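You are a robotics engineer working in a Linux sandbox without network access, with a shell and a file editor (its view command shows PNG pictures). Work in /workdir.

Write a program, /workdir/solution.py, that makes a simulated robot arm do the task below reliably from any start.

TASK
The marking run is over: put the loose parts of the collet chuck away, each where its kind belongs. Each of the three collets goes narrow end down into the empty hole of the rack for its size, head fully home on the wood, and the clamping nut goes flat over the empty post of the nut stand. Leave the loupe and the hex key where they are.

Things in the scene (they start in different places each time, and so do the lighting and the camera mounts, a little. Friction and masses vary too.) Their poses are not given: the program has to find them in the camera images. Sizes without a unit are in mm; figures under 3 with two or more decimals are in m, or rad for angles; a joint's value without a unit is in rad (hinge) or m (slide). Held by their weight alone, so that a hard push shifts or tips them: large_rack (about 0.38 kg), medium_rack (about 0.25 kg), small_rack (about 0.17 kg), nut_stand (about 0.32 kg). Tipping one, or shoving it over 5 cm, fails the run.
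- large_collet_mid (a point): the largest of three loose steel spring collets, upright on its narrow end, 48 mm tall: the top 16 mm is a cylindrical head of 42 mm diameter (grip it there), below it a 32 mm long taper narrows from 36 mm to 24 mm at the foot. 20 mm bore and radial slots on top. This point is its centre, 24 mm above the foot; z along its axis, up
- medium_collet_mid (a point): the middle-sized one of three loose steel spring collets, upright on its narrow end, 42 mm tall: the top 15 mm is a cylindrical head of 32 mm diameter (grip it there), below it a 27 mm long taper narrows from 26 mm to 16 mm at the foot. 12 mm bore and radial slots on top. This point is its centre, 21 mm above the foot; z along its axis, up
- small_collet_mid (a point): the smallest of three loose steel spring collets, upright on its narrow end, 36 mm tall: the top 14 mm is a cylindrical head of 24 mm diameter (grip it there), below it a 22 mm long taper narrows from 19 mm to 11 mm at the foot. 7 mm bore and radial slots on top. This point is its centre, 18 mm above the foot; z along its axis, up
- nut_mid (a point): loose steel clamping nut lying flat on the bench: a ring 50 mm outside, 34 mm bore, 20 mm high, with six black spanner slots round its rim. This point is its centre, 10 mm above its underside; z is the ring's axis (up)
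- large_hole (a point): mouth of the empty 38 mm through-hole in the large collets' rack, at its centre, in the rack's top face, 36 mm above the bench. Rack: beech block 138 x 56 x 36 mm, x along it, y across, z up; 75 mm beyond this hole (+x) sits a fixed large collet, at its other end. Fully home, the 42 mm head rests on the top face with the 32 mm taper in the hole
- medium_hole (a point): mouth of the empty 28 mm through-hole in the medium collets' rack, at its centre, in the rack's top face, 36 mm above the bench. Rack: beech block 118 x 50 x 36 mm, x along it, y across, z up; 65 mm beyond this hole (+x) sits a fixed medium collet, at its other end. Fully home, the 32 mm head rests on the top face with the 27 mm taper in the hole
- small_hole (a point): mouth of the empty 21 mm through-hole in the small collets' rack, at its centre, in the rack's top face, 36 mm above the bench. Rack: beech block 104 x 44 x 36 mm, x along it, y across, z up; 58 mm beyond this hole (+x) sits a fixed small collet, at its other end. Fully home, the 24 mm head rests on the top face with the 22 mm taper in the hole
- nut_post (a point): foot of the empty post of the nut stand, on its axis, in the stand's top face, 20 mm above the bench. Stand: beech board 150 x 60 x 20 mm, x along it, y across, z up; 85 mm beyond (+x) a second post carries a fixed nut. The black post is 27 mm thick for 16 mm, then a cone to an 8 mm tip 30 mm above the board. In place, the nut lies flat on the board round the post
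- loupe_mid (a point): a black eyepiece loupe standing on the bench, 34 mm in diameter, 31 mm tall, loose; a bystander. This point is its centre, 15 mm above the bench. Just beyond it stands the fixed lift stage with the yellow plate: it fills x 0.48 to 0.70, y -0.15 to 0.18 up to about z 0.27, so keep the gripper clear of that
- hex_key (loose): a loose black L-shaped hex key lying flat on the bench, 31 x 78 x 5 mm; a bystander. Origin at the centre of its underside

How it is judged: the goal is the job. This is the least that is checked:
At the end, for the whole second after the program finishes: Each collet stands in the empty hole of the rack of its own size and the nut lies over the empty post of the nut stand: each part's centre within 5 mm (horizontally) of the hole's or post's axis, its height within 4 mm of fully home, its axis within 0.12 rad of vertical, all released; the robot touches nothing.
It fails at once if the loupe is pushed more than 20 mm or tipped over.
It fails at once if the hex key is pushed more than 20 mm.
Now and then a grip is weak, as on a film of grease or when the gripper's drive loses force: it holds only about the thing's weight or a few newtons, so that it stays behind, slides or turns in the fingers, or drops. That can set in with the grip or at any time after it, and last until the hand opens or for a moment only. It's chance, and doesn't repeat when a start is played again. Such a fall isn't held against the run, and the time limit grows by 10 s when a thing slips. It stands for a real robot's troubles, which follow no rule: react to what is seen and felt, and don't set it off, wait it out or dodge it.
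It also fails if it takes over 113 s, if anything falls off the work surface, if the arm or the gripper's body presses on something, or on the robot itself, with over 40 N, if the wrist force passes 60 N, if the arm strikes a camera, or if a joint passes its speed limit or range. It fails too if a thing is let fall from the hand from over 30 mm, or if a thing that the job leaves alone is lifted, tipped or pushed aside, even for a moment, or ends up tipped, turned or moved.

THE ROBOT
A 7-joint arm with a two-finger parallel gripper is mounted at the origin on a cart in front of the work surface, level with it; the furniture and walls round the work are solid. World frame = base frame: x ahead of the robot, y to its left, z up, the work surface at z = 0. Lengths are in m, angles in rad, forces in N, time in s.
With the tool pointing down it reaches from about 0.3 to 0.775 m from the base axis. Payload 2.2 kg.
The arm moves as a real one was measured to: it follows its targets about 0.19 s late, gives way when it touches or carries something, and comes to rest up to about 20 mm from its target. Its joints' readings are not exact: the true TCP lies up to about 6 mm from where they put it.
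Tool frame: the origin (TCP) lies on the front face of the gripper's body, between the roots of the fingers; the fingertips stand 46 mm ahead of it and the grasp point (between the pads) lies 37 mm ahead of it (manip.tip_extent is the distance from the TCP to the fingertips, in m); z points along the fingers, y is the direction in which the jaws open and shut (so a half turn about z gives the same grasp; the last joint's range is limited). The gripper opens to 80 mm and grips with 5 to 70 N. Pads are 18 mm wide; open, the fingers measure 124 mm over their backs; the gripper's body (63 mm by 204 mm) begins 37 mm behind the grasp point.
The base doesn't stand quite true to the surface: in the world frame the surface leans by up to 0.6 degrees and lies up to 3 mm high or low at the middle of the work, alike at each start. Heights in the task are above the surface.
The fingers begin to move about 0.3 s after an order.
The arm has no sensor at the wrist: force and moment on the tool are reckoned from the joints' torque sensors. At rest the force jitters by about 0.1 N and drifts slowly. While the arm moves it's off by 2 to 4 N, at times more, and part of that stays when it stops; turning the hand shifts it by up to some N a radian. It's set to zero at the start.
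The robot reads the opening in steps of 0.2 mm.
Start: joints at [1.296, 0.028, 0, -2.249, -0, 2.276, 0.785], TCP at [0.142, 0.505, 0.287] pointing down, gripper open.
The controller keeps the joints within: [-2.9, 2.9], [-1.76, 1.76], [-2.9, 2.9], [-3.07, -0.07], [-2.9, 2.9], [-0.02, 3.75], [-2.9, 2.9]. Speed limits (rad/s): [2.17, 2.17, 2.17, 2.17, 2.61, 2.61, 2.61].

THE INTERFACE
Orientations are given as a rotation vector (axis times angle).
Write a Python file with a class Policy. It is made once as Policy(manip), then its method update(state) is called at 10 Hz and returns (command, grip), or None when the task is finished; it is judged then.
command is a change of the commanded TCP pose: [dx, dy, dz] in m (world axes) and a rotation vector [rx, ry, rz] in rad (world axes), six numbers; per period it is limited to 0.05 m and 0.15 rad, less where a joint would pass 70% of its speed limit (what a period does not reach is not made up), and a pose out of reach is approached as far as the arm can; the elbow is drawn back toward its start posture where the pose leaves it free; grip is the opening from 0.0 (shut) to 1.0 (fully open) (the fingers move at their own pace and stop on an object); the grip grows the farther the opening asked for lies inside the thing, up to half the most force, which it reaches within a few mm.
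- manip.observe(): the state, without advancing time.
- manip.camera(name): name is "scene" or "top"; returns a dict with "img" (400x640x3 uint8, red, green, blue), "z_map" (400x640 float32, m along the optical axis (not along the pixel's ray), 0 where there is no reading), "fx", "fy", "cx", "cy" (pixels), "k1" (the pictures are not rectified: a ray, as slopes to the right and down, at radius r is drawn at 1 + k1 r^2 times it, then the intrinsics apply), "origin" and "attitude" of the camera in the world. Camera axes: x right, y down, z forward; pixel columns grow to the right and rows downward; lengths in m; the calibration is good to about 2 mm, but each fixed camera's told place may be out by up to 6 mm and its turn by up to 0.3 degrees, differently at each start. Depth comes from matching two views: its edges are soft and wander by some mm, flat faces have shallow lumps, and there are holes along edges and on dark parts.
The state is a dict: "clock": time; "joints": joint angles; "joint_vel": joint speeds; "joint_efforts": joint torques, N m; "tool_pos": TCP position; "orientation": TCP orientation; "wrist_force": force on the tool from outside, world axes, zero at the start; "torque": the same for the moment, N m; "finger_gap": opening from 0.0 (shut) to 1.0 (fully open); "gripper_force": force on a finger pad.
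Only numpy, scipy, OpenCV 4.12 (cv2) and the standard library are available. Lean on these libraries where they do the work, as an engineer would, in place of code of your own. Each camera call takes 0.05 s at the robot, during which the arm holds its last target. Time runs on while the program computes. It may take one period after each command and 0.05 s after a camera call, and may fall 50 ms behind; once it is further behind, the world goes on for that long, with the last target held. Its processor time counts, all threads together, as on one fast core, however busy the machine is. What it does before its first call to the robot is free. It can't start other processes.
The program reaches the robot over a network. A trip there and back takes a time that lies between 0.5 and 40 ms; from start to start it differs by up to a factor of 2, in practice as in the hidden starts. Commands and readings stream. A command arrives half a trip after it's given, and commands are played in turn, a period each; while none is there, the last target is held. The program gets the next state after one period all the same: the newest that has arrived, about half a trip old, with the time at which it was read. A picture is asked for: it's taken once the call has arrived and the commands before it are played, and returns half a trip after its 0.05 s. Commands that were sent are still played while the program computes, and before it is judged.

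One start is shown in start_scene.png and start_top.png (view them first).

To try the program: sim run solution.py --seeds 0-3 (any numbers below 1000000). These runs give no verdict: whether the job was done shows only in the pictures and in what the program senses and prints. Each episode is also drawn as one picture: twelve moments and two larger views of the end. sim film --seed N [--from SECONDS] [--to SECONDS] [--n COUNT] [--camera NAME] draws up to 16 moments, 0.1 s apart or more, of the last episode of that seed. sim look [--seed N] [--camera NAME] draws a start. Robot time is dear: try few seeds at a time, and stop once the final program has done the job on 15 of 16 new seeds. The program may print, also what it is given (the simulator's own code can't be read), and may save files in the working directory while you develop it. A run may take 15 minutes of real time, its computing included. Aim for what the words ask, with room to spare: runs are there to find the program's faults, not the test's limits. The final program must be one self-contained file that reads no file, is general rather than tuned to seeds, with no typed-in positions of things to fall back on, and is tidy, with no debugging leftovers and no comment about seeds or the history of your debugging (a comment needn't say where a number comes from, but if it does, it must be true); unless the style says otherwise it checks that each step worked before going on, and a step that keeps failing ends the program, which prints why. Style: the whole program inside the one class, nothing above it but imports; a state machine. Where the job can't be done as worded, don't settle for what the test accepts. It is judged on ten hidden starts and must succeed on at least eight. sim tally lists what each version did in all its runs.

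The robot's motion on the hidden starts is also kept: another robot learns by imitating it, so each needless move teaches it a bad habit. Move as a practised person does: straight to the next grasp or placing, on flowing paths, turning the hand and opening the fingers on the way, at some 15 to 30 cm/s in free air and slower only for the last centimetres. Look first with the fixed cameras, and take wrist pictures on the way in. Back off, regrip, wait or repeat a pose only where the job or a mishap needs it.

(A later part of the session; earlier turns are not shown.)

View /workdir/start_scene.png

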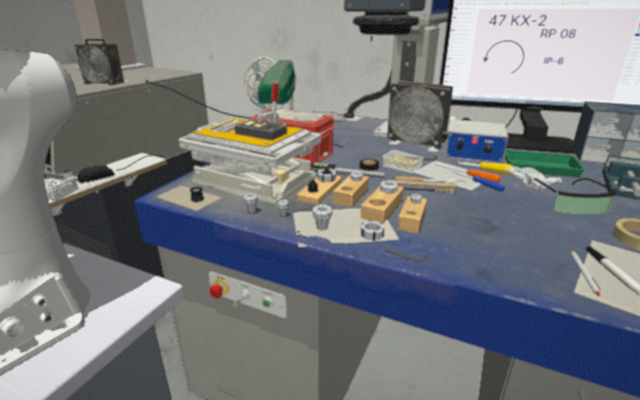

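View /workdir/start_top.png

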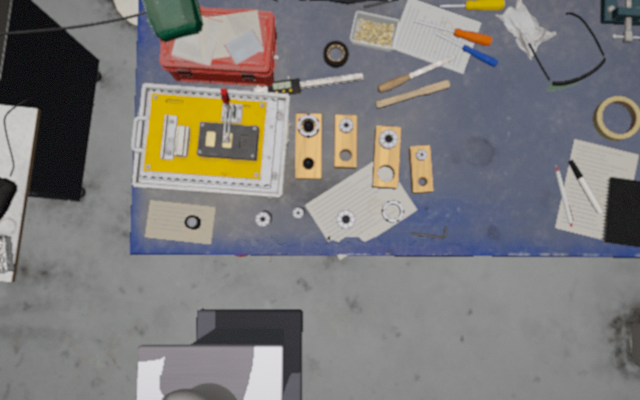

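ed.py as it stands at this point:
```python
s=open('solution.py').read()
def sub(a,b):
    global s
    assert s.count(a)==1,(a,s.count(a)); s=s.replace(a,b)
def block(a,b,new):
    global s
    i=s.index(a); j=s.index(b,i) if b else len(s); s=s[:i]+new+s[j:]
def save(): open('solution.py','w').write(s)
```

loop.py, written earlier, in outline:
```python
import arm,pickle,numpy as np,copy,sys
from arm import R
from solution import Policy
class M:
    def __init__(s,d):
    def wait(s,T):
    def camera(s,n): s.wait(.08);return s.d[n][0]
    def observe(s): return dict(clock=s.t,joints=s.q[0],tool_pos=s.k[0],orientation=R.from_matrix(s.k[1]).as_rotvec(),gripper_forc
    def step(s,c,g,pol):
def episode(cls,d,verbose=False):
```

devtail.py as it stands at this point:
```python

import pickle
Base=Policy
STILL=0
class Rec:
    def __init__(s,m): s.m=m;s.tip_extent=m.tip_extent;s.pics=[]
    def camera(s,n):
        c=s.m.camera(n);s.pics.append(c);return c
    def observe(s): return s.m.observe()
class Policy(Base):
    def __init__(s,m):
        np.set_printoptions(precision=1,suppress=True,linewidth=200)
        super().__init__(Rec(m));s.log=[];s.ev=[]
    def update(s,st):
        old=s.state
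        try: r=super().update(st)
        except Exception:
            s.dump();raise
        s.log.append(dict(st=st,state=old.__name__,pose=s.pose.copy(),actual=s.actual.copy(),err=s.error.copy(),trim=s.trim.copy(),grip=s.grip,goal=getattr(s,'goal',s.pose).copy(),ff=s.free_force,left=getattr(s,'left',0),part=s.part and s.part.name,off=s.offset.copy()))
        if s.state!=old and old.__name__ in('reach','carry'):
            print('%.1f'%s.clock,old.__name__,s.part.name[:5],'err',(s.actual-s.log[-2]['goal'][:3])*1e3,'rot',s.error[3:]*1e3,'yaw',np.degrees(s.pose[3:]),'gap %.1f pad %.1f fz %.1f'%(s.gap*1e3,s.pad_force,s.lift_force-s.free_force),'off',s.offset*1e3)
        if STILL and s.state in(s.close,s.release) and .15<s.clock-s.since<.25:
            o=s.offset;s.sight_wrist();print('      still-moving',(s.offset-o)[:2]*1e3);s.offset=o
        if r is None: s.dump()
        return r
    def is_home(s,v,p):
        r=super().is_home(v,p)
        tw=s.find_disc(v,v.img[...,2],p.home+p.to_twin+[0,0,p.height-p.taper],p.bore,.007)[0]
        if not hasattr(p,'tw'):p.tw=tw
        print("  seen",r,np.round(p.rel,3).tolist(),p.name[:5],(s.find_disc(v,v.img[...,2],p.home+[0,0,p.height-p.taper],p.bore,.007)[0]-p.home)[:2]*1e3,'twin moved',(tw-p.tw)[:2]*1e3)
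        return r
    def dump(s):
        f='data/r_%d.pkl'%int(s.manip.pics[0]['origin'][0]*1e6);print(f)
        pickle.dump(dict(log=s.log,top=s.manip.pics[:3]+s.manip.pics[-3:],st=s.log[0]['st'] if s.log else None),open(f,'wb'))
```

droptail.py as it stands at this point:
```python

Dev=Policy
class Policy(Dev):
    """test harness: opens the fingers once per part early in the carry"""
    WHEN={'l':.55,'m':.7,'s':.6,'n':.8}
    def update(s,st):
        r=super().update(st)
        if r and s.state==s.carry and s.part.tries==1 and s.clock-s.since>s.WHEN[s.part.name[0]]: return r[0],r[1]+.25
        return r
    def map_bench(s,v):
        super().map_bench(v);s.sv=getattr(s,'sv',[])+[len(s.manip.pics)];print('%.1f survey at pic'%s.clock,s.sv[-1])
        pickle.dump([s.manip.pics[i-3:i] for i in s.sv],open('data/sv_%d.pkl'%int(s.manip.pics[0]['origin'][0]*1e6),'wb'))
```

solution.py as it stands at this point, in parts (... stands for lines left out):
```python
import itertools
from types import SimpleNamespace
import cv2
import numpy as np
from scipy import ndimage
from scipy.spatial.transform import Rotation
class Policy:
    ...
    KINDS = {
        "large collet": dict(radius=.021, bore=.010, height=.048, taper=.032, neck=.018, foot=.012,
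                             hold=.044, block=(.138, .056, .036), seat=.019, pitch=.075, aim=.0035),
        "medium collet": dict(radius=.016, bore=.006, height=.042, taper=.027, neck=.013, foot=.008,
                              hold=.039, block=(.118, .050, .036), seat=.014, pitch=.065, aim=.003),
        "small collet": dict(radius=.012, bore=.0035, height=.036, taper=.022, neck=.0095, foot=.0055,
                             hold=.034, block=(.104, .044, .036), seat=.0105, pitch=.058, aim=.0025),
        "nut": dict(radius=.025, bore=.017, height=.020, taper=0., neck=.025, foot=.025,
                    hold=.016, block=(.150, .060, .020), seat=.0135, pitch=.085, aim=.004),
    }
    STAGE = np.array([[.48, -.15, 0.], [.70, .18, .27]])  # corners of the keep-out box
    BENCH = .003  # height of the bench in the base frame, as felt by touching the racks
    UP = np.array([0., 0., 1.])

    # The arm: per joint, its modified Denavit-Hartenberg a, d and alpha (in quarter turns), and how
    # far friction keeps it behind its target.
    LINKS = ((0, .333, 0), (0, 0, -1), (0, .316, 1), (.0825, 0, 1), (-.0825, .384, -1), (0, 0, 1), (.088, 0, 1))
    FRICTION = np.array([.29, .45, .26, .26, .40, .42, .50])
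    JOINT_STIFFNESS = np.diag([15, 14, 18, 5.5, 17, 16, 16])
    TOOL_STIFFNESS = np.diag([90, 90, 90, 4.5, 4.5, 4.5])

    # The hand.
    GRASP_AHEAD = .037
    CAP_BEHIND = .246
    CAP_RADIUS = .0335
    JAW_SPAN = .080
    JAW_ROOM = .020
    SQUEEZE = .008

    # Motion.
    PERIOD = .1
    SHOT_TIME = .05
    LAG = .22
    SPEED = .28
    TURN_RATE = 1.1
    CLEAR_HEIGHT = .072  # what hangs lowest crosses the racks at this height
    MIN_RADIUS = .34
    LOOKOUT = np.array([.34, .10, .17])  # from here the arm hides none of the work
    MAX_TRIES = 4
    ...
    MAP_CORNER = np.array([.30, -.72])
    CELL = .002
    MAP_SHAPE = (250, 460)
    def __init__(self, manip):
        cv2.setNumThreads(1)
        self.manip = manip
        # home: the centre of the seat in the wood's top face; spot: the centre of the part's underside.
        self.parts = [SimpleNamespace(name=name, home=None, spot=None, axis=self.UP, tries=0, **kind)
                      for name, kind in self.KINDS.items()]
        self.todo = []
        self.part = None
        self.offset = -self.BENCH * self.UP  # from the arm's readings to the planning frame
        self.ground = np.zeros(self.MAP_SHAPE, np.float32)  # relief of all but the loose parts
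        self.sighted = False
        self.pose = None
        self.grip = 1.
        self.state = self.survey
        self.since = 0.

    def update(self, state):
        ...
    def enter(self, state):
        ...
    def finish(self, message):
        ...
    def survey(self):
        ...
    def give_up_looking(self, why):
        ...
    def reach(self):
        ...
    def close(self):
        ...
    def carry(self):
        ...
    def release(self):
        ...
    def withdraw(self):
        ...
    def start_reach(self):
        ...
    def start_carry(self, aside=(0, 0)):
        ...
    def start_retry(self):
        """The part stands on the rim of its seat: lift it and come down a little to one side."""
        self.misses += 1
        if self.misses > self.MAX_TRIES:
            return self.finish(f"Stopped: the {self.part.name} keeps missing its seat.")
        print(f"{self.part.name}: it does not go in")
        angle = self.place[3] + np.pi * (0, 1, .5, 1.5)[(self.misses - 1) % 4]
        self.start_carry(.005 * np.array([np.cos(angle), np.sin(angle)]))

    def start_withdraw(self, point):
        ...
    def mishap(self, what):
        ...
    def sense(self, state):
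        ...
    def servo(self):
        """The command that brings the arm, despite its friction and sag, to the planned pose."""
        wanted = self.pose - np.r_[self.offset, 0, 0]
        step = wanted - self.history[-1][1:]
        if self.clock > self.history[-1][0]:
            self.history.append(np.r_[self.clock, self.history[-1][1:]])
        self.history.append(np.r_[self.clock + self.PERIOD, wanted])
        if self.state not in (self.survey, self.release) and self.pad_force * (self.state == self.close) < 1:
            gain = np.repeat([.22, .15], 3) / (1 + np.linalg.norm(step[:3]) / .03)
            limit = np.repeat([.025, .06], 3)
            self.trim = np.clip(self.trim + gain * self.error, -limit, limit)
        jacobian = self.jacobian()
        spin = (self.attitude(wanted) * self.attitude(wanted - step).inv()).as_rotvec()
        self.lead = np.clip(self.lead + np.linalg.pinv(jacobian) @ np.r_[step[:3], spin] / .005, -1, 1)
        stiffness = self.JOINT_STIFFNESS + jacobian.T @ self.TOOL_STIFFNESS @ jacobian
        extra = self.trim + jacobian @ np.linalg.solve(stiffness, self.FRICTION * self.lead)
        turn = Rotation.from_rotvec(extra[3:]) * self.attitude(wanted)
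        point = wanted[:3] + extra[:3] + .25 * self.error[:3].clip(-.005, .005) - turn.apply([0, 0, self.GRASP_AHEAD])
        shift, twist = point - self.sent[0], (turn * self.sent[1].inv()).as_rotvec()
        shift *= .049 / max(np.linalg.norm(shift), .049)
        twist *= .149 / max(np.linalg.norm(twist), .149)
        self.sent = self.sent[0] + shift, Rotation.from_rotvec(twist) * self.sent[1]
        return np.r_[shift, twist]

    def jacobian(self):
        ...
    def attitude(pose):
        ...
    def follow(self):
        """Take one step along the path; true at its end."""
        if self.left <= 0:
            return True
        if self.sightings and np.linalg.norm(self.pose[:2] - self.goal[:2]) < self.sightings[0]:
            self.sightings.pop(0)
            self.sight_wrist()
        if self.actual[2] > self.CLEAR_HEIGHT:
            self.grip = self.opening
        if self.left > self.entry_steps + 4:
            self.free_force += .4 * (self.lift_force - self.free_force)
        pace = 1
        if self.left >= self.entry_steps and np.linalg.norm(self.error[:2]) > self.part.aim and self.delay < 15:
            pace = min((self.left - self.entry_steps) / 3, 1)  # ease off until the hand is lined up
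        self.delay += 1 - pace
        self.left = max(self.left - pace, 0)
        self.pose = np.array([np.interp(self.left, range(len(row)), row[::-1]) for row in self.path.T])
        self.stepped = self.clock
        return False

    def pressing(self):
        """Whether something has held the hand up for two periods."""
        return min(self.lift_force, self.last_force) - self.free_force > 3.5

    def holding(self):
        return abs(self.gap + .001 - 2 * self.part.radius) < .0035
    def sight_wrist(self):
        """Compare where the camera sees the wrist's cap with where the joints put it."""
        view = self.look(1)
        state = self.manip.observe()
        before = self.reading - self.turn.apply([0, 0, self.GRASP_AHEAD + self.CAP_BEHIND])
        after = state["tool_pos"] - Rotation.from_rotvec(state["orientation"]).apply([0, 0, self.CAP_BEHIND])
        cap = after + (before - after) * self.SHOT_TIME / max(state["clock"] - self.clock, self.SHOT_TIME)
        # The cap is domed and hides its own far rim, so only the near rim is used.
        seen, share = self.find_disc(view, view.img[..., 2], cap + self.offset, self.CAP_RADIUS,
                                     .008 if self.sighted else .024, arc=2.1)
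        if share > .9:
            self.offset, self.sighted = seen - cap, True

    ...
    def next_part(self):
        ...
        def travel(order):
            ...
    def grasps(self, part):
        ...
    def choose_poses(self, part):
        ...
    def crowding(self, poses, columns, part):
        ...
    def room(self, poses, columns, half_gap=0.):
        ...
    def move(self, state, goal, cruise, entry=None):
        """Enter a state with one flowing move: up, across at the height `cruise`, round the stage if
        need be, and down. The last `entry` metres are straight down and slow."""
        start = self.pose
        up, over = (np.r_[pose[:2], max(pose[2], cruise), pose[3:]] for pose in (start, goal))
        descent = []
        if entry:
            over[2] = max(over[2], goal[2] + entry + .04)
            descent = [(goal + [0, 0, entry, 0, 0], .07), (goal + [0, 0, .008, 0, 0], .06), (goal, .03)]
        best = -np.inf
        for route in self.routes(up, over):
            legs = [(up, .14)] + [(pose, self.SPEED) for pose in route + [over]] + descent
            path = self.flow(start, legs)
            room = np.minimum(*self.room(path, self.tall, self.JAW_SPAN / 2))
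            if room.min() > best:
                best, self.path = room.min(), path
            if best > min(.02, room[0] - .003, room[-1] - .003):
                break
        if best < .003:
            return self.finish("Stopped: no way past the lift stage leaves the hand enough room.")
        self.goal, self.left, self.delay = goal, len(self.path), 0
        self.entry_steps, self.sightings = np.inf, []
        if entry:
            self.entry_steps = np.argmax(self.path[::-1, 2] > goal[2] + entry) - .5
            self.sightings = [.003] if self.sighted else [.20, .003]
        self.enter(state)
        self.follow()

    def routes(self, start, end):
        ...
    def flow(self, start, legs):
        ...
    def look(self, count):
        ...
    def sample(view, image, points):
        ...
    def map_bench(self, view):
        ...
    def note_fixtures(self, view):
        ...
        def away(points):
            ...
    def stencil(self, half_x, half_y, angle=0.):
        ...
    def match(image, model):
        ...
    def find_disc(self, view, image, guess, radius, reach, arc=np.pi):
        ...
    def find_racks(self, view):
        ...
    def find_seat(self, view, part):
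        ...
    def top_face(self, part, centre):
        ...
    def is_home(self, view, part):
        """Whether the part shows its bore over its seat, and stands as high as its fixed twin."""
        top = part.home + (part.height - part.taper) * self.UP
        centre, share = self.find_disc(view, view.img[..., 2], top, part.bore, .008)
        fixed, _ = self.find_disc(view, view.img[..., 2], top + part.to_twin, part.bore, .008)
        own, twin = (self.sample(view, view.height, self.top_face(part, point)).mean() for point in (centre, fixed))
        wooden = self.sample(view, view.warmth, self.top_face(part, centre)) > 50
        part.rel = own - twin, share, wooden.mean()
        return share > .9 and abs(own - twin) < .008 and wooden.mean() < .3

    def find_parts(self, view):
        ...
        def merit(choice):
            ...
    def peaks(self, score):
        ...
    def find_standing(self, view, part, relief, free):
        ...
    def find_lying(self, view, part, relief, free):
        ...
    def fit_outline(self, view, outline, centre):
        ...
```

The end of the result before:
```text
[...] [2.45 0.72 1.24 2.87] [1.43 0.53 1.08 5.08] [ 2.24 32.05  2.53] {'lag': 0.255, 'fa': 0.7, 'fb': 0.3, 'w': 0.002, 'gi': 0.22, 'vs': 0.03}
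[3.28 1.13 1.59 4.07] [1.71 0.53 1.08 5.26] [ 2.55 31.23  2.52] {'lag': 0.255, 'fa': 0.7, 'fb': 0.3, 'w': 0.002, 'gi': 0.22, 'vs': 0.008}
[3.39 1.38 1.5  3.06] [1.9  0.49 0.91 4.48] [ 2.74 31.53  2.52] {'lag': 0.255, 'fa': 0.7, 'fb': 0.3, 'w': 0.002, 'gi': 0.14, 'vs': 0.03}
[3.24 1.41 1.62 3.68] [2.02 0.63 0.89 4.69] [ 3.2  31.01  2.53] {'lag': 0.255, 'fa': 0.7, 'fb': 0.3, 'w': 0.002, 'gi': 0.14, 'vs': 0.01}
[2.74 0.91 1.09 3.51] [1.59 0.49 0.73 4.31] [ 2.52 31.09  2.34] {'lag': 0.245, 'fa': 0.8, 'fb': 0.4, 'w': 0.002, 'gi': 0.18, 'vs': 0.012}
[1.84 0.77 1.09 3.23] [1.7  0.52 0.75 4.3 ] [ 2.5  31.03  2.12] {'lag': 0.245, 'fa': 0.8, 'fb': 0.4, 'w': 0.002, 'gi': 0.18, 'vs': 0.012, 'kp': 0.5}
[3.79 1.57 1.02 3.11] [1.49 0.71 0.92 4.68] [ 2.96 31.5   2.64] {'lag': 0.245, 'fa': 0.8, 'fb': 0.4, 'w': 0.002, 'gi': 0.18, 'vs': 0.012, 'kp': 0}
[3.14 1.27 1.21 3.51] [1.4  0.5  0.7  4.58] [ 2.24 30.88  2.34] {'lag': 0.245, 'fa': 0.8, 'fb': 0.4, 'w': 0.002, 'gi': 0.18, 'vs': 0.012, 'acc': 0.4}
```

```bash
cd /workdir; python3 - <<'E'
from ed import *
sub("LAG = .22","LAG = .24");sub("[.22, .15], 3) / (1 + np.linalg.norm(step[:3]) / .03)","[.2, .15], 3) / (1 + np.linalg.norm(step[:3]) / .025)")
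sub("spin] / .005","spin] / .002");sub("+ .25 * self.error","+ .4 * self.error")
sub("[.29, .45, .26, .26, .40, .42, .50]","[.15, .40, .13, .23, .20, .38, .50]")
sub("and how\n    # far friction keeps it behind its target.","and the\n    # friction torque to make up for; and how stiffly it holds its target.")
save()
s=open('devtail.py').read()
s=s.replace("    def dump(s):","""    def note_fixtures(s,v):
        super().note_fixtures(v)
        for p in s.parts: p.tw=s.find_disc(v,v.img[...,2],p.home+p.to_twin+[0,0,p.height-p.taper],p.bore,.007)[0]
    def dump(s):""").replace("print('%.1f'%s.clock,old","w=[np.hypot(*(l['actual']-l['goal'][:3])[:2]) for l in s.log[-12:-1] if l['actual'][2]-l['goal'][2]<(s.part.taper or .016)+1e-3]\n            print('%.1f max %.1f'%(s.clock,1e3*max(w or [0])),old")
open('devtail.py','w').write(s)
E
cat solution.py devtail.py > dev.py; sim run dev.py --seeds 4-6
```

```text
seed 4: ran (35.0 s, 0.7 s of it while the program computed)
  peaks (forces smoothed over 0.04 s; joint_speed as a share of its limit): {'wrist_N': 4.62, 'joint_speed': 0.45}
  printed:
    5.3 max 1.6 reach nut err [ 0.5  0.2 -0.4] rot [ 1.6 -3.2  1.1] yaw [15.  0.] gap 70.1 pad 0.0 fz 0.7 off [-5.7 -0.2 -3. ]
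    9.5 max 0.9 carry nut err [ 0.6 -0.3  0.7] rot [ -2.8   1.1 -12.7] yaw [30.  0.] gap 48.2 pad 35.0 fz 2.6 off [-7.1  0.7 -3. ]
    13.1 max 5.9 reach large err [-0.3  0.3 -0.3] rot [ 0.4 -1.3  0.9] yaw [52.5  0. ] gap 61.9 pad 0.0 fz 0.8 off [-6.   0.4 -3. ]
    16.9 max 2.4 carry large err [ 1.2 -0.3  1.1] rot [5.8 0.2 0.7] yaw [82.5  0. ] gap 41.0 pad 35.0 fz 0.8 off [-5.7 -0.2 -3. ]
    20.2 max 1.5 reach small err [-0.3  0.5  0.6] rot [-1.2  0.2  9.4] yaw [97.5  0. ] gap 44.0 pad 0.0 fz 0.5 off [-7.2  0.6 -3. ]
    24.1 max 1.0 carry small err [-0.  -1.   1.2] rot [-5.1  3.4  1. ] yaw [120.   0.] gap 22.9 pad 35.0 fz 0.7 off [-7.8  0.8 -3. ]
    27.5 max 6.2 reach mediu err [-0.7  0.2 -0.4] rot [ 3.6 -4.5  0.6] yaw [120.   0.] gap 51.9 pad 0.0 fz 1.3 off [-7.1  0.8 -3. ]
    31.2 max 1.0 carry mediu err [ 0.2 -0.6  1.1] rot [-3.5  2.5  1.1] yaw [120.   0.] gap 31.1 pad 35.0 fz -0.1 off [-7.4  0.9 -3. ]
      seen True [0.003, 1.0, 0.0] large [-1.7  2.4] twin moved [-0.8  0.4]
      seen True [0.0, 1.0, 0.0] mediu [1.9 0.5] twin moved [0.  0.1]
      seen True [-0.002, 1.0, 0.0] small [2.  1.5] twin moved [0.5 0.1]
      seen True [0.002, 1.0, 0.0] nut [1.2 5.3] twin moved [0.2 0.2]
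    Done: all four parts are seen in their places.
    data/r_361677.pkl
seed 5: ran (10.57 s, 0.6 s of it while the program computed)
  peaks (forces smoothed over 0.04 s; joint_speed as a share of its limit): {'wrist_N': 8.65, 'joint_speed': 0.45}
  printed:
    5.2 max 1.3 reach small err [ 0.4 -0.4 -0.6] rot [ 3.3 -4.  -0.2] yaw [0. 0.] gap 44.0 pad 0.0 fz 1.4 off [-1.7 -1.9 -3. ]
    small collet: it does not go in
    Stopped: no way past the lift stage leaves the hand enough room.
    9.2 max 0.6 carry small err [ 0.9 -0.7 22.3] rot [ 0.5 -1.8 -2.9] yaw [82.5  0. ] gap 23.1 pad 35.0 fz 6.6 off [-1.2 -1.8 -3. ]
    data/r_336286.pkl
seed 6: ran (35.29 s, 0.72 s of it while the program computed)
  peaks (forces smoothed over 0.04 s; joint_speed as a share of its limit): {'wrist_N': 4.24, 'joint_speed': 0.46}
  printed:
    5.3 max 0.8 reach nut err [ 0.6  0.8 -0.2] rot [-0.8 -1.3  0.4] yaw [7.5 0. ] gap 70.1 pad 0.0 fz 0.9 off [-2.7 -2.4 -3. ]
    9.7 max 1.2 carry nut err [0.4 0.1 1. ] rot [-1.7 -0.6  1. ] yaw [82.5  0. ] gap 48.8 pad 35.0 fz 0.8 off [-1.3 -2.1 -3. ]
    12.8 max 3.0 reach large err [ 0.  -0.5  1. ] rot [ 2.4 -2.2 -9.5] yaw [45.  0.] gap 61.9 pad 0.0 fz 0.2 off [-2.2 -2.3 -3. ]
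    16.9 max 1.8 carry large err [0.9 0.5 1.3] rot [-8.4  7.3 -2.5] yaw [7.5 0. ] gap 41.0 pad 35.0 fz 0.1 off [-0.8 -2.9 -3. ]
    20.3 max 2.0 reach small err [ 0.4 -0.2  0. ] rot [-1.1 -0.3  1.1] yaw [7.5 0. ] gap 44.0 pad 0.0 fz 1.3 off [-2.  -2.1 -3. ]
    24.2 max 1.2 carry small err [ 0.1 -0.5  1.2] rot [ 2.4 -3.4 -2.1] yaw [7.5 0. ] gap 22.9 pad 35.0 fz 0.8 off [-0.9 -2.9 -3. ]
    27.5 max 5.1 reach mediu err [ 0.4 -0.   0.1] rot [ 0.2 -0.3 -4. ] yaw [0. 0.] gap 51.9 pad 0.0 fz 1.6 off [-1.1 -3.1 -3. ]
    31.6 max 0.8 carry mediu err [ 0.2 -0.6  1.1] rot [-1.8  1.6  0.2] yaw [-7.5  0. ] gap 30.9 pad 35.0 fz -0.1 off [-1.2 -2.3 -3. ]
      seen True [-0.0, 1.0, 0.0] large [0.4 5.2] twin moved [-1.5  0.8]
      seen True [0.003, 1.0, 0.0] mediu [-0.6  3.7] twin moved [-0.4  1. ]
      seen True [-0.006, 1.0, 0.0] small [1.3 3.9] twin moved [0.3 0.9]
      seen True [0.001, 1.0, 0.0] nut [0.7 3.3] twin moved [-0.1  0. ]
    Done: all four parts are seen in their places.
    data/r_344071.pkl
seed 4 drawn, picture: /workdir/pics/film_25_4.png
seed 5 drawn, picture: /workdir/pics/film_25_5.png
seed 6 drawn, picture: /workdir/pics/film_25_6.png
3 run
```

```bash
cd /workdir; cat > pinchtail.py <<'E'

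Base=Policy
class Policy(Base):
    n=0;rec=[]
    def choose_poses(s,p):
        a=np.r_[p.spot+p.hold*s.UP,(0,1.45)[s.n-1],0];return a,a.copy()
    def start_carry(s,a=0):
        s.rec.append((s.part,s.actual.copy(),s.pose[3]));s.grip=(2*s.part.radius+.016)/.08;s.enter(s.release)
    def start_withdraw(s,p): super().start_withdraw(s.LOOKOUT)
    def find_parts(s,v):
        super().find_parts(v);s.n+=1
        for p,a,y in s.rec:
            j=np.array([-np.sin(y),np.cos(y)])*(1 if y<1 else -1)
            if p.spot is not None: print(p.name[:5],'y' if y<1 else 'x',a[:2].round(2),'%.1f'%((p.spot-a)[:2]@j*1e3),p.axis[2])
        s.rec.clear()
    def start_reach(s):
        if s.n==2: s.todo=[p for p in s.todo if p.spot[1]<-.25]
        if s.n==3 or not s.todo: return s.finish('end')
        super().start_reach()
E
cat solution.py pinchtail.py > pinch.py; sim run pinch.py --seeds 7-11 | grep -v 'drawn\|peaks'
```

```text
seed 7: ran (36.78 s, 2.99 s of it while the program computed)
  printed:
    small y [ 0.43 -0.1 ] 2.7 1.0
    large y [ 0.44 -0.22] 2.5 1.0
    mediu y [ 0.44 -0.29] 3.8 1.0
    nut y [ 0.44 -0.4 ] 4.4 1.0
    mediu x [ 0.44 -0.29] 1.0 1.0
    nut x [ 0.44 -0.4 ] 2.0 1.0
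    end
seed 8: ran (35.32 s, 3.02 s of it while the program computed)
  printed:
    mediu y [ 0.43 -0.11] 1.9 1.0
    large y [ 0.43 -0.21] 3.7 1.0
    small y [ 0.43 -0.31] 2.8 1.0
    nut y [ 0.44 -0.4 ] 4.6 1.0
    nut: the fingers met something on the way down
    small x [ 0.43 -0.3 ] -0.7 1.0
    end
seed 9: ran (7.6 s, 0.57 s of it while the program computed)
  printed:
    Stopped: no way past the lift stage leaves the hand enough room.
seed 10: ran (36.93 s, 3.05 s of it while the program computed)
  printed:
    large y [ 0.43 -0.1 ] 4.0 1.0
    small y [ 0.43 -0.19] 2.9 1.0
    nut y [ 0.43 -0.3 ] 4.1 1.0
    mediu y [ 0.43 -0.4 ] 6.4 1.0
    nut x [ 0.43 -0.29] -1.1 1.0
    mediu x [ 0.43 -0.39] -0.2 1.0
    end
seed 11: ran (36.85 s, 2.97 s of it while the program computed)
  printed:
    large y [ 0.42 -0.11] 1.2 1.0
    mediu y [ 0.43 -0.21] 1.5 1.0
    small y [ 0.42 -0.29] 2.4 1.0
    nut y [ 0.43 -0.4 ] 4.4 1.0
    small x [ 0.42 -0.29] -1.0 1.0
    end
5 run
```

```bash
cd /workdir; cat > cal.py <<'E'
import numpy as np
# x y jawdir(deg from +x) error
D=[(.43,-.1,90,2.7),(.44,-.22,90,2.5),(.44,-.29,90,3.8),(.44,-.4,90,4.4),(.44,-.29,-7,1),(.44,-.4,-7,2),(.43,-.11,90,1.9),(.43,-.21,90,3.7),(.43,-.31,90,2.8),(.44,-.4,90,4.6),(.43,-.3,-7,-.7),(.43,-.1,90,4),(.43,-.19,90,2.9),(.43,-.3,90,4.1),(.43,-.4,90,6.4),(.43,-.29,-7,-1.1),(.43,-.39,-7,-.2),(.42,-.11,90,1.2),(.43,-.21,90,1.5),(.42,-.29,90,2.4),(.43,-.4,90,4.4),(.42,-.29,-7,-1),
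(.54,-.39,97,4.7),(.58,-.3,82,4.2),(.51,-.47,97,4.2),(.547,-.3,120,4.5),(.57,-.21,-7,-3.2),(.51,-.47,30,3),(.547,-.38,30,2),(.54,-.23,-7,.6)]
D=np.array(D);p=D[:,:2];j=np.c_[np.cos(np.radians(D[:,2])),np.sin(np.radians(D[:,2]))];r=p/np.linalg.norm(p,axis=1)[:,None];t=r@[[0,1],[-1,0]]
F=dict(t=t,r=r,s=[.355,-.227]-p,x=0*p+[1,0],y=0*p+[0,1])
for m in('tr','trs','ts','xy','xys','y'):
    A=np.array([(F[k]*j).sum(1) for k in m]).T;w=np.linalg.lstsq(A,D[:,3],rcond=None)[0];e=D[:,3]-A@w;print(m,w.round(1),np.sqrt((e**2).mean()).round(2),e[-8:].round(1))
E
python3 cal.py; python3 - <<'E'
from loop import *
np.set_printoptions(precision=1,suppress=True)
for f in('s5','s1','s4'):
    m=M(pickle.load(open(f'data/{f}.pkl','rb')));p=Policy(m);p.update(m.observe());a=max(p.parts,key=lambda a:a.home[1]);pl=p.choose_poses(a)[1]
    print(pl*1e3,[np.ravel(p.room((pl+[0,0,z,0,0])[None],p.tall,.04))*1e3 for z in(0,.04,.08)],p.tall[60:].min(0)*1e3,np.median(p.tall[60:],0)*1e3,len(p.tall))
E
```

```text
tr [ 3.  -2.2] 1.22 [ 1.   0.7  0.6  1.1 -1.8  0.8  0.2  1.8]
trs [ 3.2 -0.8  8.8] 1.0 [ 0.2  0.5 -0.8  0.7 -1.3  0.3  0.2  2.1]
ts [ 3.4 11.8] 1.05 [ 0.   0.5 -1.1  0.8 -1.5 -0.1 -0.   1.8]
xy [0.1 3.6] 1.31 [ 1.1  0.6  0.6  1.5 -2.9  1.1  0.1  0.9]
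xys [1.1 3.2 8.2] 1.04 [ 0.2  0.6 -1.   1.  -2.1  0.6  0.2  1.4]
y [3.6] 1.31 [ 1.1  0.6  0.6  1.4 -2.8  1.2  0.2  1. ]
[ 579.1 -212.9   48.  1439.9    0. ] [array([ 8.4, 29.4]), array([15.6, 29.4]), array([18. , 34.1])] [ 474.6 -175.3   82.8] [ 606.2 -160.7  111.2] 154
[ 556.5 -208.3   48.  1439.9    0. ] [array([15.2, 37.1]), array([15.8, 37.1]), array([15.8, 39.4])] [ 479.8 -166.3   86.6] [ 610.3 -155.   111.2] 122
[ 571.4 -214.    48.  1439.9    0. ] [array([12.2, 34.7]), array([16.7, 34.7]), array([19.5, 35.6])] [ 478.5 -170.5   86.3] [ 598.1 -157.5  112.8] 149
```

```bash
cd /workdir; python3 - <<'E'
from ed import *
sub("    CAP_BEHIND = .246\n","    CAP_BEHIND = .254\n")
sub("    JAW_SPAN","""    # The wrist's readings are not true: the fingers hang this far outward and to the left of where
    # the cap puts them. Measured by pinching parts where they stood and seeing how far they moved.
    SKEW = np.array([-.0008, .0032, 0.])
    JAW_SPAN""")
sub("            self.offset, self.sighted = seen - cap, True","            skew = Rotation.from_euler(\"z\", np.arctan2(cap[1], cap[0])).apply(self.SKEW)\n            self.drift, self.sighted = seen - cap, True\n            self.offset = self.drift + skew")
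sub("cap + self.offset,","cap + self.drift,")
sub("        self.offset = -self.BENCH * self.UP  # from the arm's readings to the planning frame\n","        # From the arm's readings to the planning frame, at the cap and at the fingers.\n        self.drift = self.offset = -self.BENCH * self.UP\n")
block("            if room.min() > best:","            return self.finish(\"Stopped: no way",'''            # Where the move starts or ends in a tight place, the room asked for grows from there.
            need = np.minimum(*(room[end] - .003 + .1 * np.linalg.norm(path[:, :2] - path[end, :2], axis=1)
                                for end in (0, -1))).clip(max=.02)
            if (room - need).min() > best:
                best, self.path = (room - need).min(), path
            if best >= 0:
                break
        if best < -.012:
''')
sub("        return min(self.lift_force, self.last_force) - self.free_force > 3.5","        return self.landing() and min(self.lift_force, self.last_force) - self.free_force > 3.5")
sub("        if self.left > self.entry_steps + 4:","        if not self.landing():")
sub("    def pressing","    def landing(self):\n        return self.left <= self.entry_steps + 4\n\n    def pressing")
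sub("        angle = self.place[3]","        self.pose[2] = self.actual[2]\n        angle = self.place[3]")
save()
E
cat solution.py devtail.py > dev.py; sim run dev.py --seeds 5-9
```

```text
seed 5: ran (35.24 s, 0.65 s of it while the program computed)
  peaks (forces smoothed over 0.04 s; joint_speed as a share of its limit): {'wrist_N': 3.12, 'joint_speed': 0.49}
  printed:
    5.2 max 1.4 reach small err [ 0.5 -0.  -0.6] rot [ 3.1 -3.9 -0.8] yaw [0. 0.] gap 44.0 pad 0.0 fz 1.8 off [-2.1  0.5 -3. ]
    9.7 max 0.9 carry small err [ 0.2 -0.9  0.7] rot [-0.6 -0.8 -1.9] yaw [82.5  0. ] gap 22.9 pad 35.2 fz 2.7 off [-2.9  1.6 -3. ]
    13.0 max 1.1 reach nut err [-0.2 -0.2  0.4] rot [-0.6 -0.   0.4] yaw [60.  0.] gap 70.1 pad 0.0 fz 1.0 off [-2.   1.7 -3. ]
    16.8 max 0.7 carry nut err [ 0.9 -0.1  1.2] rot [-4.3  3.1  6.6] yaw [45.  0.] gap 49.0 pad 35.0 fz 1.7 off [-2.8  2.6 -3. ]
    20.2 max 4.5 reach mediu err [-0.1 -0.1 -0.7] rot [-4.1  3.1 -3. ] yaw [30.  0.] gap 51.9 pad 0.0 fz 1.0 off [-3.1  3.4 -3. ]
    24.2 max 1.1 carry mediu err [ 0.6 -0.6  1.1] rot [ 2.4 -0.1 -2.2] yaw [15.  0.] gap 30.9 pad 35.0 fz 0.7 off [-3.   2.6 -3. ]
    27.5 max 6.0 reach large err [-0.7 -0.2 -0.3] rot [ 2.9 -3.1 -1.2] yaw [15.  0.] gap 61.9 pad 0.0 fz 1.0 off [-2.8  2.8 -3. ]
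    31.6 max 0.9 carry large err [ 0.1 -0.8  1.2] rot [ 2.  -1.2 -1. ] yaw [22.5  0. ] gap 41.0 pad 35.0 fz 0.3 off [-2.9  3.  -3. ]
      seen True [0.003, 1.0, 0.0] large [0.9 1.5] twin moved [0.  0.4]
      seen True [-0.002, 1.0, 0.0] mediu [-1.  0.] twin moved [0. 0.]
      seen True [0.004, 1.0, 0.0] small [-0.4  1.6] twin moved [-0.1  0.1]
      seen True [0.0, 1.0, 0.0] nut [1.7 2.4] twin moved [0. 0.]
    Done: all four parts are seen in their places.
    data/r_336286.pkl
seed 6: ran (35.63 s, 0.65 s of it while the program computed)
  peaks (forces smoothed over 0.04 s; joint_speed as a share of its limit): {'wrist_N': 4.0, 'joint_speed': 0.49}
  printed:
    5.3 max 1.0 reach nut err [ 0.5  0.4 -0.7] rot [-2.7 -0.1  2.7] yaw [7.5 0. ] gap 70.1 pad 0.0 fz 1.1 off [-3.1 -0.2 -3. ]
    9.7 max 1.1 carry nut err [ 0.3 -0.3  1. ] rot [-2.1 -0.4  0.7] yaw [82.5  0. ] gap 48.8 pad 35.0 fz 0.6 off [-2.3  1.1 -3. ]
    13.0 max 2.8 reach large err [ 0.1 -0.4  0.7] rot [  2.1  -1.6 -12.6] yaw [45.  0.] gap 61.9 pad 0.0 fz 0.1 off [-1.9  0.9 -3. ]
    17.1 max 1.7 carry large err [-0.3 -0.5  1.4] rot [-8.6  5.6  0.7] yaw [7.5 0. ] gap 41.0 pad 35.0 fz 0.7 off [-0.8  1.  -3. ]
    20.6 max 1.9 reach small err [ 0.4 -0.3  0. ] rot [-1.3 -0.3  1.4] yaw [7.5 0. ] gap 44.0 pad 0.0 fz 1.4 off [-1.4  1.3 -3. ]
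    24.4 max 1.6 carry small err [-0.1 -0.8  1.3] rot [ 2.2 -4.  -2.1] yaw [7.5 0. ] gap 22.9 pad 35.0 fz 0.7 off [-0.6  1.5 -3. ]
    27.7 max 4.8 reach mediu err [ 0.3 -0.1  0.1] rot [-0.  -0.1 -3.7] yaw [0. 0.] gap 51.9 pad 0.0 fz 1.2 off [-0.1  0.7 -3. ]
    31.8 max 1.1 carry mediu err [ 0.3 -0.4  1.2] rot [-2.   1.2  0.5] yaw [-7.5  0. ] gap 30.9 pad 35.0 fz -0.7 off [-1.7  1.4 -3. ]
      seen True [0.0, 1.0, 0.0] large [1.8 0.7] twin moved [0.  0.1]
      seen True [0.0, 1.0, 0.0] mediu [ 1.1 -0.1] twin moved [0.1 0. ]
      seen True [-0.004, 1.0, 0.0] small [ 1.5 -0.4] twin moved [0.4 0.1]
      seen True [-0.001, 1.0, 0.0] nut [ 1.3 -1.2] twin moved [0. 0.]
    Done: all four parts are seen in their places.
    data/r_344071.pkl
seed 7: ran (35.56 s, 0.65 s of it while the program computed)
  peaks (forces smoothed over 0.04 s; joint_speed as a share of its limit): {'wrist_N': 3.11, 'joint_speed': 0.5}
  printed:
    5.3 max 1.3 reach small err [-0.1  0.3  0.2] rot [ 1.1 -2.3  0.3] yaw [0. 0.] gap 44.0 pad 0.0 fz 1.4 off [-2.3  0.2 -3. ]
    10.1 max 1.1 carry small err [-0.2 -0.5  0.9] rot [-0.7 -2.8  2.2] yaw [82.5  0. ] gap 22.9 pad 35.0 fz 1.4 off [-2.5  2.2 -3. ]
    13.3 max 3.8 reach mediu err [0.  0.8 0.4] rot [ 3.2 -3.1 -2.8] yaw [90.  0.] gap 51.9 pad 0.0 fz 0.8 off [-1.4  2.  -3. ]
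    17.1 max 1.4 carry mediu err [-0.5 -0.4  1.2] rot [ 0.2 -2.9  2.3] yaw [105.   0.] gap 31.1 pad 35.0 fz 0.0 off [-1.8  2.6 -3. ]
    20.4 max 3.9 reach large err [-0.6 -0.7  0.3] rot [ 2.1 -1.8 -4.8] yaw [90.  0.] gap 61.9 pad 0.0 fz -0.1 off [-0.9  1.9 -3. ]
    24.5 max 1.3 carry large err [-0.4 -0.9  1.2] rot [-0.2 -1.3  0.8] yaw [90.  0.] gap 41.0 pad 35.0 fz -0.1 off [-1.3  3.5 -3. ]
    28.4 max 1.6 reach nut err [0.4 0.2 1.8] rot [ -6.3   9.1 -16.3] yaw [0. 0.] gap 70.1 pad 0.0 fz 0.6 off [-0.6  2.8 -3. ]
    31.9 max 1.6 carry nut err [ 0.6 -0.   1.4] rot [-1.8  1.8 -5.9] yaw [-7.5  0. ] gap 49.5 pad 35.0 fz 1.1 off [-1.1  3.4 -3. ]
      seen True [-0.004, 1.0, 0.0] large [2.2 0.4] twin moved [0.4 0.2]
      seen True [0.003, 1.0, 0.0] mediu [1.9 0.4] twin moved [1.7 0.3]
      seen True [-0.002, 1.0, 0.0] small [2. 0.] twin moved [1.  0.1]
      seen True [-0.002, 1.0, 0.0] nut [2.5 1.2] twin moved [ 0.  -0.1]
    Done: all four parts are seen in their places.
    data/r_360808.pkl
seed 8: ran (35.97 s, 0.66 s of it while the program computed)
  peaks (forces smoothed over 0.04 s; joint_speed as a share of its limit): {'wrist_N': 3.53, 'joint_speed': 0.45}
  printed:
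    5.4 max 1.8 reach mediu err [ 0.6 -0.1 -1.2] rot [-1.1 -1.4  3.3] yaw [0. 0.] gap 51.9 pad 0.0 fz 0.6 off [-2.3 -0.9 -3. ]
    9.9 max 1.3 carry mediu err [ 0.1 -1.   1. ] rot [-8.   4.1 -8.6] yaw [-15.   0.] gap 31.1 pad 35.0 fz 1.2 off [-1.7 -0.  -3. ]
    13.3 max 1.2 reach small err [ 0.1  0.1 -0.2] rot [ 1.4 -1.7  1.7] yaw [-22.5   0. ] gap 44.0 pad 0.0 fz 0.1 off [-2.  -0.1 -3. ]
    17.3 max 1.0 carry small err [-0.  -1.   1.2] rot [-0.2 -0.  -9.6] yaw [-30.   0.] gap 22.9 pad 35.0 fz 0.0 off [-2.2  0.7 -3. ]
    20.6 max 1.3 reach nut err [0.8 1.1 0.4] rot [-0.4  0.   7.6] yaw [0. 0.] gap 70.1 pad 0.0 fz 0.2 off [-1.9  0.4 -3. ]
    25.2 max 1.4 carry nut err [ 0.5 -0.6  1.4] rot [12.9 -2.8 12.2] yaw [82.5  0. ] gap 48.6 pad 35.0 fz 1.2 off [-1.7 -0.3 -3. ]
    28.5 max 3.7 reach large err [-0.4  0.3  0.7] rot [ 0.3 -0.7 -3.6] yaw [60.  0.] gap 61.9 pad 0.0 fz 1.1 off [-2.8  0.3 -3. ]
    32.4 max 0.9 carry large err [ 0.5 -0.5  1.5] rot [-4.7  5.1  1. ] yaw [30.  0.] gap 41.0 pad 35.0 fz 0.6 off [-1.9 -0.4 -3. ]
      seen True [0.001, 1.0, 0.0] large [1.5 1.9] twin moved [0.1 0.1]
      seen True [-0.005, 1.0, 0.0] mediu [0.7 0.3] twin moved [0.1 0.1]
      seen True [0.001, 1.0, 0.0] small [1.5 0.3] twin moved [0.4 0.1]
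      seen True [-0.003, 1.0, 0.0] nut [-0.1  1.2] twin moved [0. 0.]
    Done: all four parts are seen in their places.
    data/r_335106.pkl
seed 9: ran (35.1 s, 0.67 s of it while the program computed)
  peaks (forces smoothed over 0.04 s; joint_speed as a share of its limit): {'wrist_N': 3.61, 'joint_speed': 0.42}
  printed:
    5.2 max 1.2 reach nut err [ 0.4  0.7 -0.1] rot [ 1.6 -2.9 -0.6] yaw [0. 0.] gap 70.1 pad 0.0 fz 0.9 off [ 4.8  3.3 -3. ]
    9.5 max 1.5 carry nut err [0.8 0.6 1. ] rot [-10.    8.1   2.3] yaw [0. 0.] gap 49.5 pad 35.0 fz 1.4 off [ 4.7  5.1 -3. ]
    12.9 max 3.9 reach large err [ 0.3  1.1 -0.6] rot [-2.7  1.5  1.7] yaw [37.5  0. ] gap 61.9 pad 0.0 fz 1.2 off [ 5.3  5.4 -3. ]
    17.2 max 2.1 carry large err [ 0.2 -0.4  1.4] rot [ 9.6 -3.4  7.2] yaw [82.5  0. ] gap 41.0 pad 35.0 fz 0.7 off [ 5.   4.3 -3. ]
    20.5 max 3.7 reach mediu err [-0.7 -0.6  0.6] rot [  0.2  -0.5 -12.9] yaw [52.5  0. ] gap 51.9 pad 0.0 fz 0.8 off [ 5.2  4.7 -3. ]
    24.4 max 2.0 carry mediu err [-0.1 -0.5  0.9] rot [-4.   0.1  4.9] yaw [30.  0.] gap 31.1 pad 35.0 fz 1.4 off [ 4.5  4.5 -3. ]
    27.8 max 1.8 reach small err [ 0.2 -0.2 -0.4] rot [-1.6  0.2 -5.6] yaw [15.  0.] gap 44.0 pad 0.0 fz 0.9 off [ 5.2  5.  -3. ]
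    31.6 max 1.2 carry small err [ 0.3 -0.7  1.3] rot [-4.5  2.   6.9] yaw [0. 0.] gap 22.9 pad 35.0 fz 1.3 off [ 4.7  5.1 -3. ]
      seen True [-0.001, 1.0, 0.0] large [ 0.1 -0.4] twin moved [ 0.  -0.1]
      seen True [0.002, 1.0, 0.0] mediu [2.1 1.1] twin moved [0.7 0.2]
      seen True [0.004, 1.0, 0.0] small [2.2 1.7] twin moved [0.5 0.1]
      seen True [-0.001, 1.0, 0.0] nut [2.8 1. ] twin moved [0. 0.]
    Done: all four parts are seen in their places.
    data/r_333870.pkl
seed 5 drawn, picture: /workdir/pics/film_35_5.png
seed 6 drawn, picture: /workdir/pics/film_35_6.png
seed 7 drawn, picture: /workdir/pics/film_35_7.png
seed 8 drawn, picture: /workdir/pics/film_35_8.png
seed 9 drawn, picture: /workdir/pics/film_35_9.png
5 run
```

```bash
cd /workdir; python3 - <<'E'
from ed import *
sub("[-.0008, .0032, 0.]","[-.0007, .0038, 0.]");sub("Measured by pinching parts where they stood and seeing how far they moved.","Measured from where gripped parts were left standing.")
sub("abs(own - twin) < .008","abs(own - twin) < .010")
save()
s=open('droptail.py').read()
s=s.replace("s.part.tries==1 and s.clock-s.since>s.WHEN[s.part.name[0]]","s.part.tries==1 and s.part is s.parts[k%3] and s.clock-s.since>.35+.1*(k//3%4)").replace("        if r and","        k=int(s.manip.pics[0]['origin'][0]*1e6)\n        if r and").replace("for i in s.sv]","for i in s.sv[:8]]")
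open('droptail.py','w').write(s)
E
mkdir -p data/old; cp data/sv_* data/old/; cat solution.py devtail.py droptail.py > drop.py; sim run drop.py --seeds 12-17 | grep -v 'seen True\|drawn' | grep -v 'yaw \[.* 0\. *\] gap.* pad \(35\|0.0\)'
```

```text
seed 12: ran (54.33 s, 3.98 s of it while the program computed)
  peaks (forces smoothed over 0.04 s; joint_speed as a share of its limit): {'wrist_N': 14.59, 'joint_speed': 0.44}
  printed:
    0.0 survey at pic 3
    medium collet: it slipped from the fingers
    18.0 survey at pic 10
      seen False [-0.019, 0.667, 0.646] large [ 8.5 -9.2] twin moved [0.1 0. ]
      seen False [-0.024, 1.0, 0.647] mediu [ 7.9 -0.7] twin moved [0. 0.]
      seen False [-0.018, 1.0, 0.659] small [3.6 0. ] twin moved [0. 0.]
    medium collet: the fingers met something on the way down
    37.0 max 0.0 reach mediu err [-7.2 -7.8 36.1] rot [-3.2 -7.8 -0.8] yaw [40.  29.4] gap 51.9 pad 0.0 fz 6.8 off [ 3.   6.9 -3. ]
    39.6 survey at pic 18
      seen False [-0.023, 0.972, 0.647] mediu [ 7.9 -1.5] twin moved [0. 0.]
    medium collet: the fingers met something on the way down
    42.6 max 0.0 reach mediu err [-6.4 -5.6 40.8] rot [ 1.8 -4.8  1. ] yaw [40.  29.4] gap 51.9 pad 0.0 fz 8.7 off [ 3.   6.9 -3. ]
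    45.1 survey at pic 22
      seen False [-0.024, 1.0, 0.647] mediu [ 7.9 -1.2] twin moved [0. 0.]
    medium collet: the fingers met something on the way down
    48.2 max 0.0 reach mediu err [-6.7 -5.8 41.1] rot [ 1.7 -5.3  0.8] yaw [40.  29.4] gap 51.9 pad 0.0 fz 8.9 off [ 3.   6.9 -3. ]
    50.7 survey at pic 26
      seen False [-0.023, 0.972, 0.662] mediu [ 8.5 -2.5] twin moved [0.1 0. ]
    51.5 survey at pic 29
      seen False [-0.024, 1.0, 0.647] mediu [ 8.1 -1.5] twin moved [0.1 0. ]
    52.3 survey at pic 32
      seen False [-0.022, 0.972, 0.647] mediu [ 8.1 -1.5] twin moved [0.1 0. ]
    Stopped: the medium collet failed 4 times.
    data/r_340894.pkl
seed 13: ran (42.31 s, 1.78 s of it while the program computed)
  peaks (forces smoothed over 0.04 s; joint_speed as a share of its limit): {'wrist_N': 3.64, 'joint_speed': 0.47}
  printed:
    0.0 survey at pic 3
    small collet: it slipped from the fingers
    8.7 survey at pic 8
      seen False [-0.027, 0.639, 0.615] large [ 8.8 -5. ] twin moved [-0.1  0. ]
      seen False [-0.022, 0.944, 0.662] mediu [ 4.  -7.8] twin moved [0. 0.]
      seen False [-0.018, 0.972, 0.636] small [ 0.3 -7. ] twin moved [-0.1  0. ]
      seen False [-0.012, 1.0, 1.0] nut [-2.   2.7] twin moved [0. 0.]
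    40.6 survey at pic 19
    Done: all four parts are seen in their places.
    data/r_359918.pkl
seed 14: ran (53.16 s, 3.34 s of it while the program computed)
  peaks (forces smoothed over 0.04 s; joint_speed as a share of its limit): {'wrist_N': 3.75, 'joint_speed': 0.45}
  printed:
    0.0 survey at pic 3
    medium collet: it slipped from the fingers
    8.9 survey at pic 8
      seen False [-0.028, 0.639, 0.604] large [ 2.5 -9.2] twin moved [0. 0.]
      seen False [-0.02, 0.972, 0.662] mediu [ 7.7 -4.9] twin moved [0. 0.]
      seen False [-0.016, 0.917, 0.705] small [ 3.7 -2.6] twin moved [ 0.1 -0. ]
      seen False [-0.013, 1.0, 1.0] nut [-1.   2.5] twin moved [ 0.  -0.1]
    small collet: the fingers met something on the way down
    13.6 max 3.7 reach small err [ 3.5 -1.6  3. ] rot [ 2.6  6.6 -1.6] yaw [15.  0.] gap 44.0 pad 1.4 fz 3.7 off [-3.2  8.3 -3. ]
    15.8 survey at pic 12
      seen False [-0.028, 0.611, 0.615] large [ 3.6 -9.2] twin moved [0. 0.]
      seen False [-0.018, 0.972, 0.662] mediu [ 7.8 -4.7] twin moved [ 0. -0.]
      seen False [-0.015, 0.972, 0.682] small [ 3.2 -4.7] twin moved [0.1 0. ]
      seen False [-0.011, 1.0, 1.0] nut [-1.  2.] twin moved [0. 0.]
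    20.8 max 2.9 reach small err [ 2.7 -0.8  0.9] rot [ 0.2  4.6 -0.6] yaw [15.  0.] gap 44.0 pad 0.8 fz 1.8 off [-3.1  8.3 -3. ]
    43.7 max 1.8 reach mediu err [0.4 0.6 0.5] rot [ 0.7 -1.9 -2.3] yaw [ 70.  -44.1] gap 51.9 pad 0.0 fz 0.2 off [-2.3 10.2 -3. ]
    49.2 max 3.1 carry mediu err [ 1.9 -0.2  2.8] rot [0.7 6.1 2.2] yaw [150.   29.4] gap 31.1 pad 34.8 fz 3.9 off [ 0.9  7.6 -3. ]
    51.5 survey at pic 23
    Done: all four parts are seen in their places.
    data/r_335851.pkl
seed 15: ran (53.03 s, 1.56 s of it while the program computed)
  peaks (forces smoothed over 0.04 s; joint_speed as a share of its limit): {'wrist_N': 6.24, 'joint_speed': 0.6}
  printed:
    0.0 survey at pic 3
    small collet: it slipped from the fingers
    25.2 survey at pic 12
      seen False [-0.018, 0.944, 0.591] small [6.1 0. ] twin moved [0. 0.]
      seen False [-0.012, 1.0, 1.0] nut [-1.4  2.6] twin moved [0. 0.]
    small collet: the fingers met something on the way down
    36.5 max 2.2 reach small err [-1.2 -1.7  7.5] rot [ 5.6 -2.4  3.3] yaw [-25.4  29.4] gap 44.0 pad 0.0 fz 4.3 off [-1.   6.2 -3. ]
    39.6 survey at pic 18
      seen False [-0.018, 0.972, 0.614] small [6.1 0.2] twin moved [0. 0.]
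    44.3 max 1.2 reach small err [-0.4 -0.   0.7] rot [-5.9 -0.6 -1.9] yaw [-25.4  29.4] gap 44.0 pad 0.0 fz 1.4 off [-1.   6.2 -3. ]
    49.3 max 1.7 carry small err [ 0.7 -1.7  2.1] rot [3.8 9.5 3.1] yaw [-15.  -44.1] gap 23.5 pad 35.9 fz 3.7 off [-1.   6.2 -3. ]
    51.4 survey at pic 23
    Done: all four parts are seen in their places.
    data/r_339608.pkl
seed 16: ran (45.02 s, 1.45 s of it while the program computed)
  peaks (forces smoothed over 0.04 s; joint_speed as a share of its limit): {'wrist_N': 3.91, 'joint_speed': 0.48}
  printed:
    0.0 survey at pic 3
    small collet: it slipped from the fingers
    24.7 survey at pic 12
      seen False [-0.027, 1.0, 0.662] mediu [ 3.2 -5.1] twin moved [ 0.  -0.1]
      seen False [-0.024, 1.0, 0.659] small [3.3 2.3] twin moved [ 0.  -0.1]
    36.6 max 2.2 reach small err [-0.4 -0.9 -0.1] rot [ 4.  -1.6 -4.4] yaw [47.7 29.4] gap 44.0 pad 0.0 fz 0.7 off [-4.  -0.9 -3. ]
    41.3 max 1.0 carry small err [ 0.5 -0.3  0.7] rot [ 2.5 -1.1 -1.8] yaw [ 60.  -44.1] gap 23.1 pad 35.1 fz -0.7 off [-4.  -0.9 -3. ]
    43.4 survey at pic 19
    Done: all four parts are seen in their places.
    data/r_333755.pkl
seed 17: ran (43.95 s, 1.07 s of it while the program computed)
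  peaks (forces smoothed over 0.04 s; joint_speed as a share of its limit): {'wrist_N': 3.93, 'joint_speed': 0.41}
  printed:
    0.0 survey at pic 3
    large collet: it slipped from the fingers
    32.6 survey at pic 14
      seen False [-0.023, 0.889, 0.646] large [ 8.8 -3.6] twin moved [0. 0.]
    42.3 survey at pic 19
    Done: all four parts are seen in their places.
    data/r_356757.pkl
6 run
```

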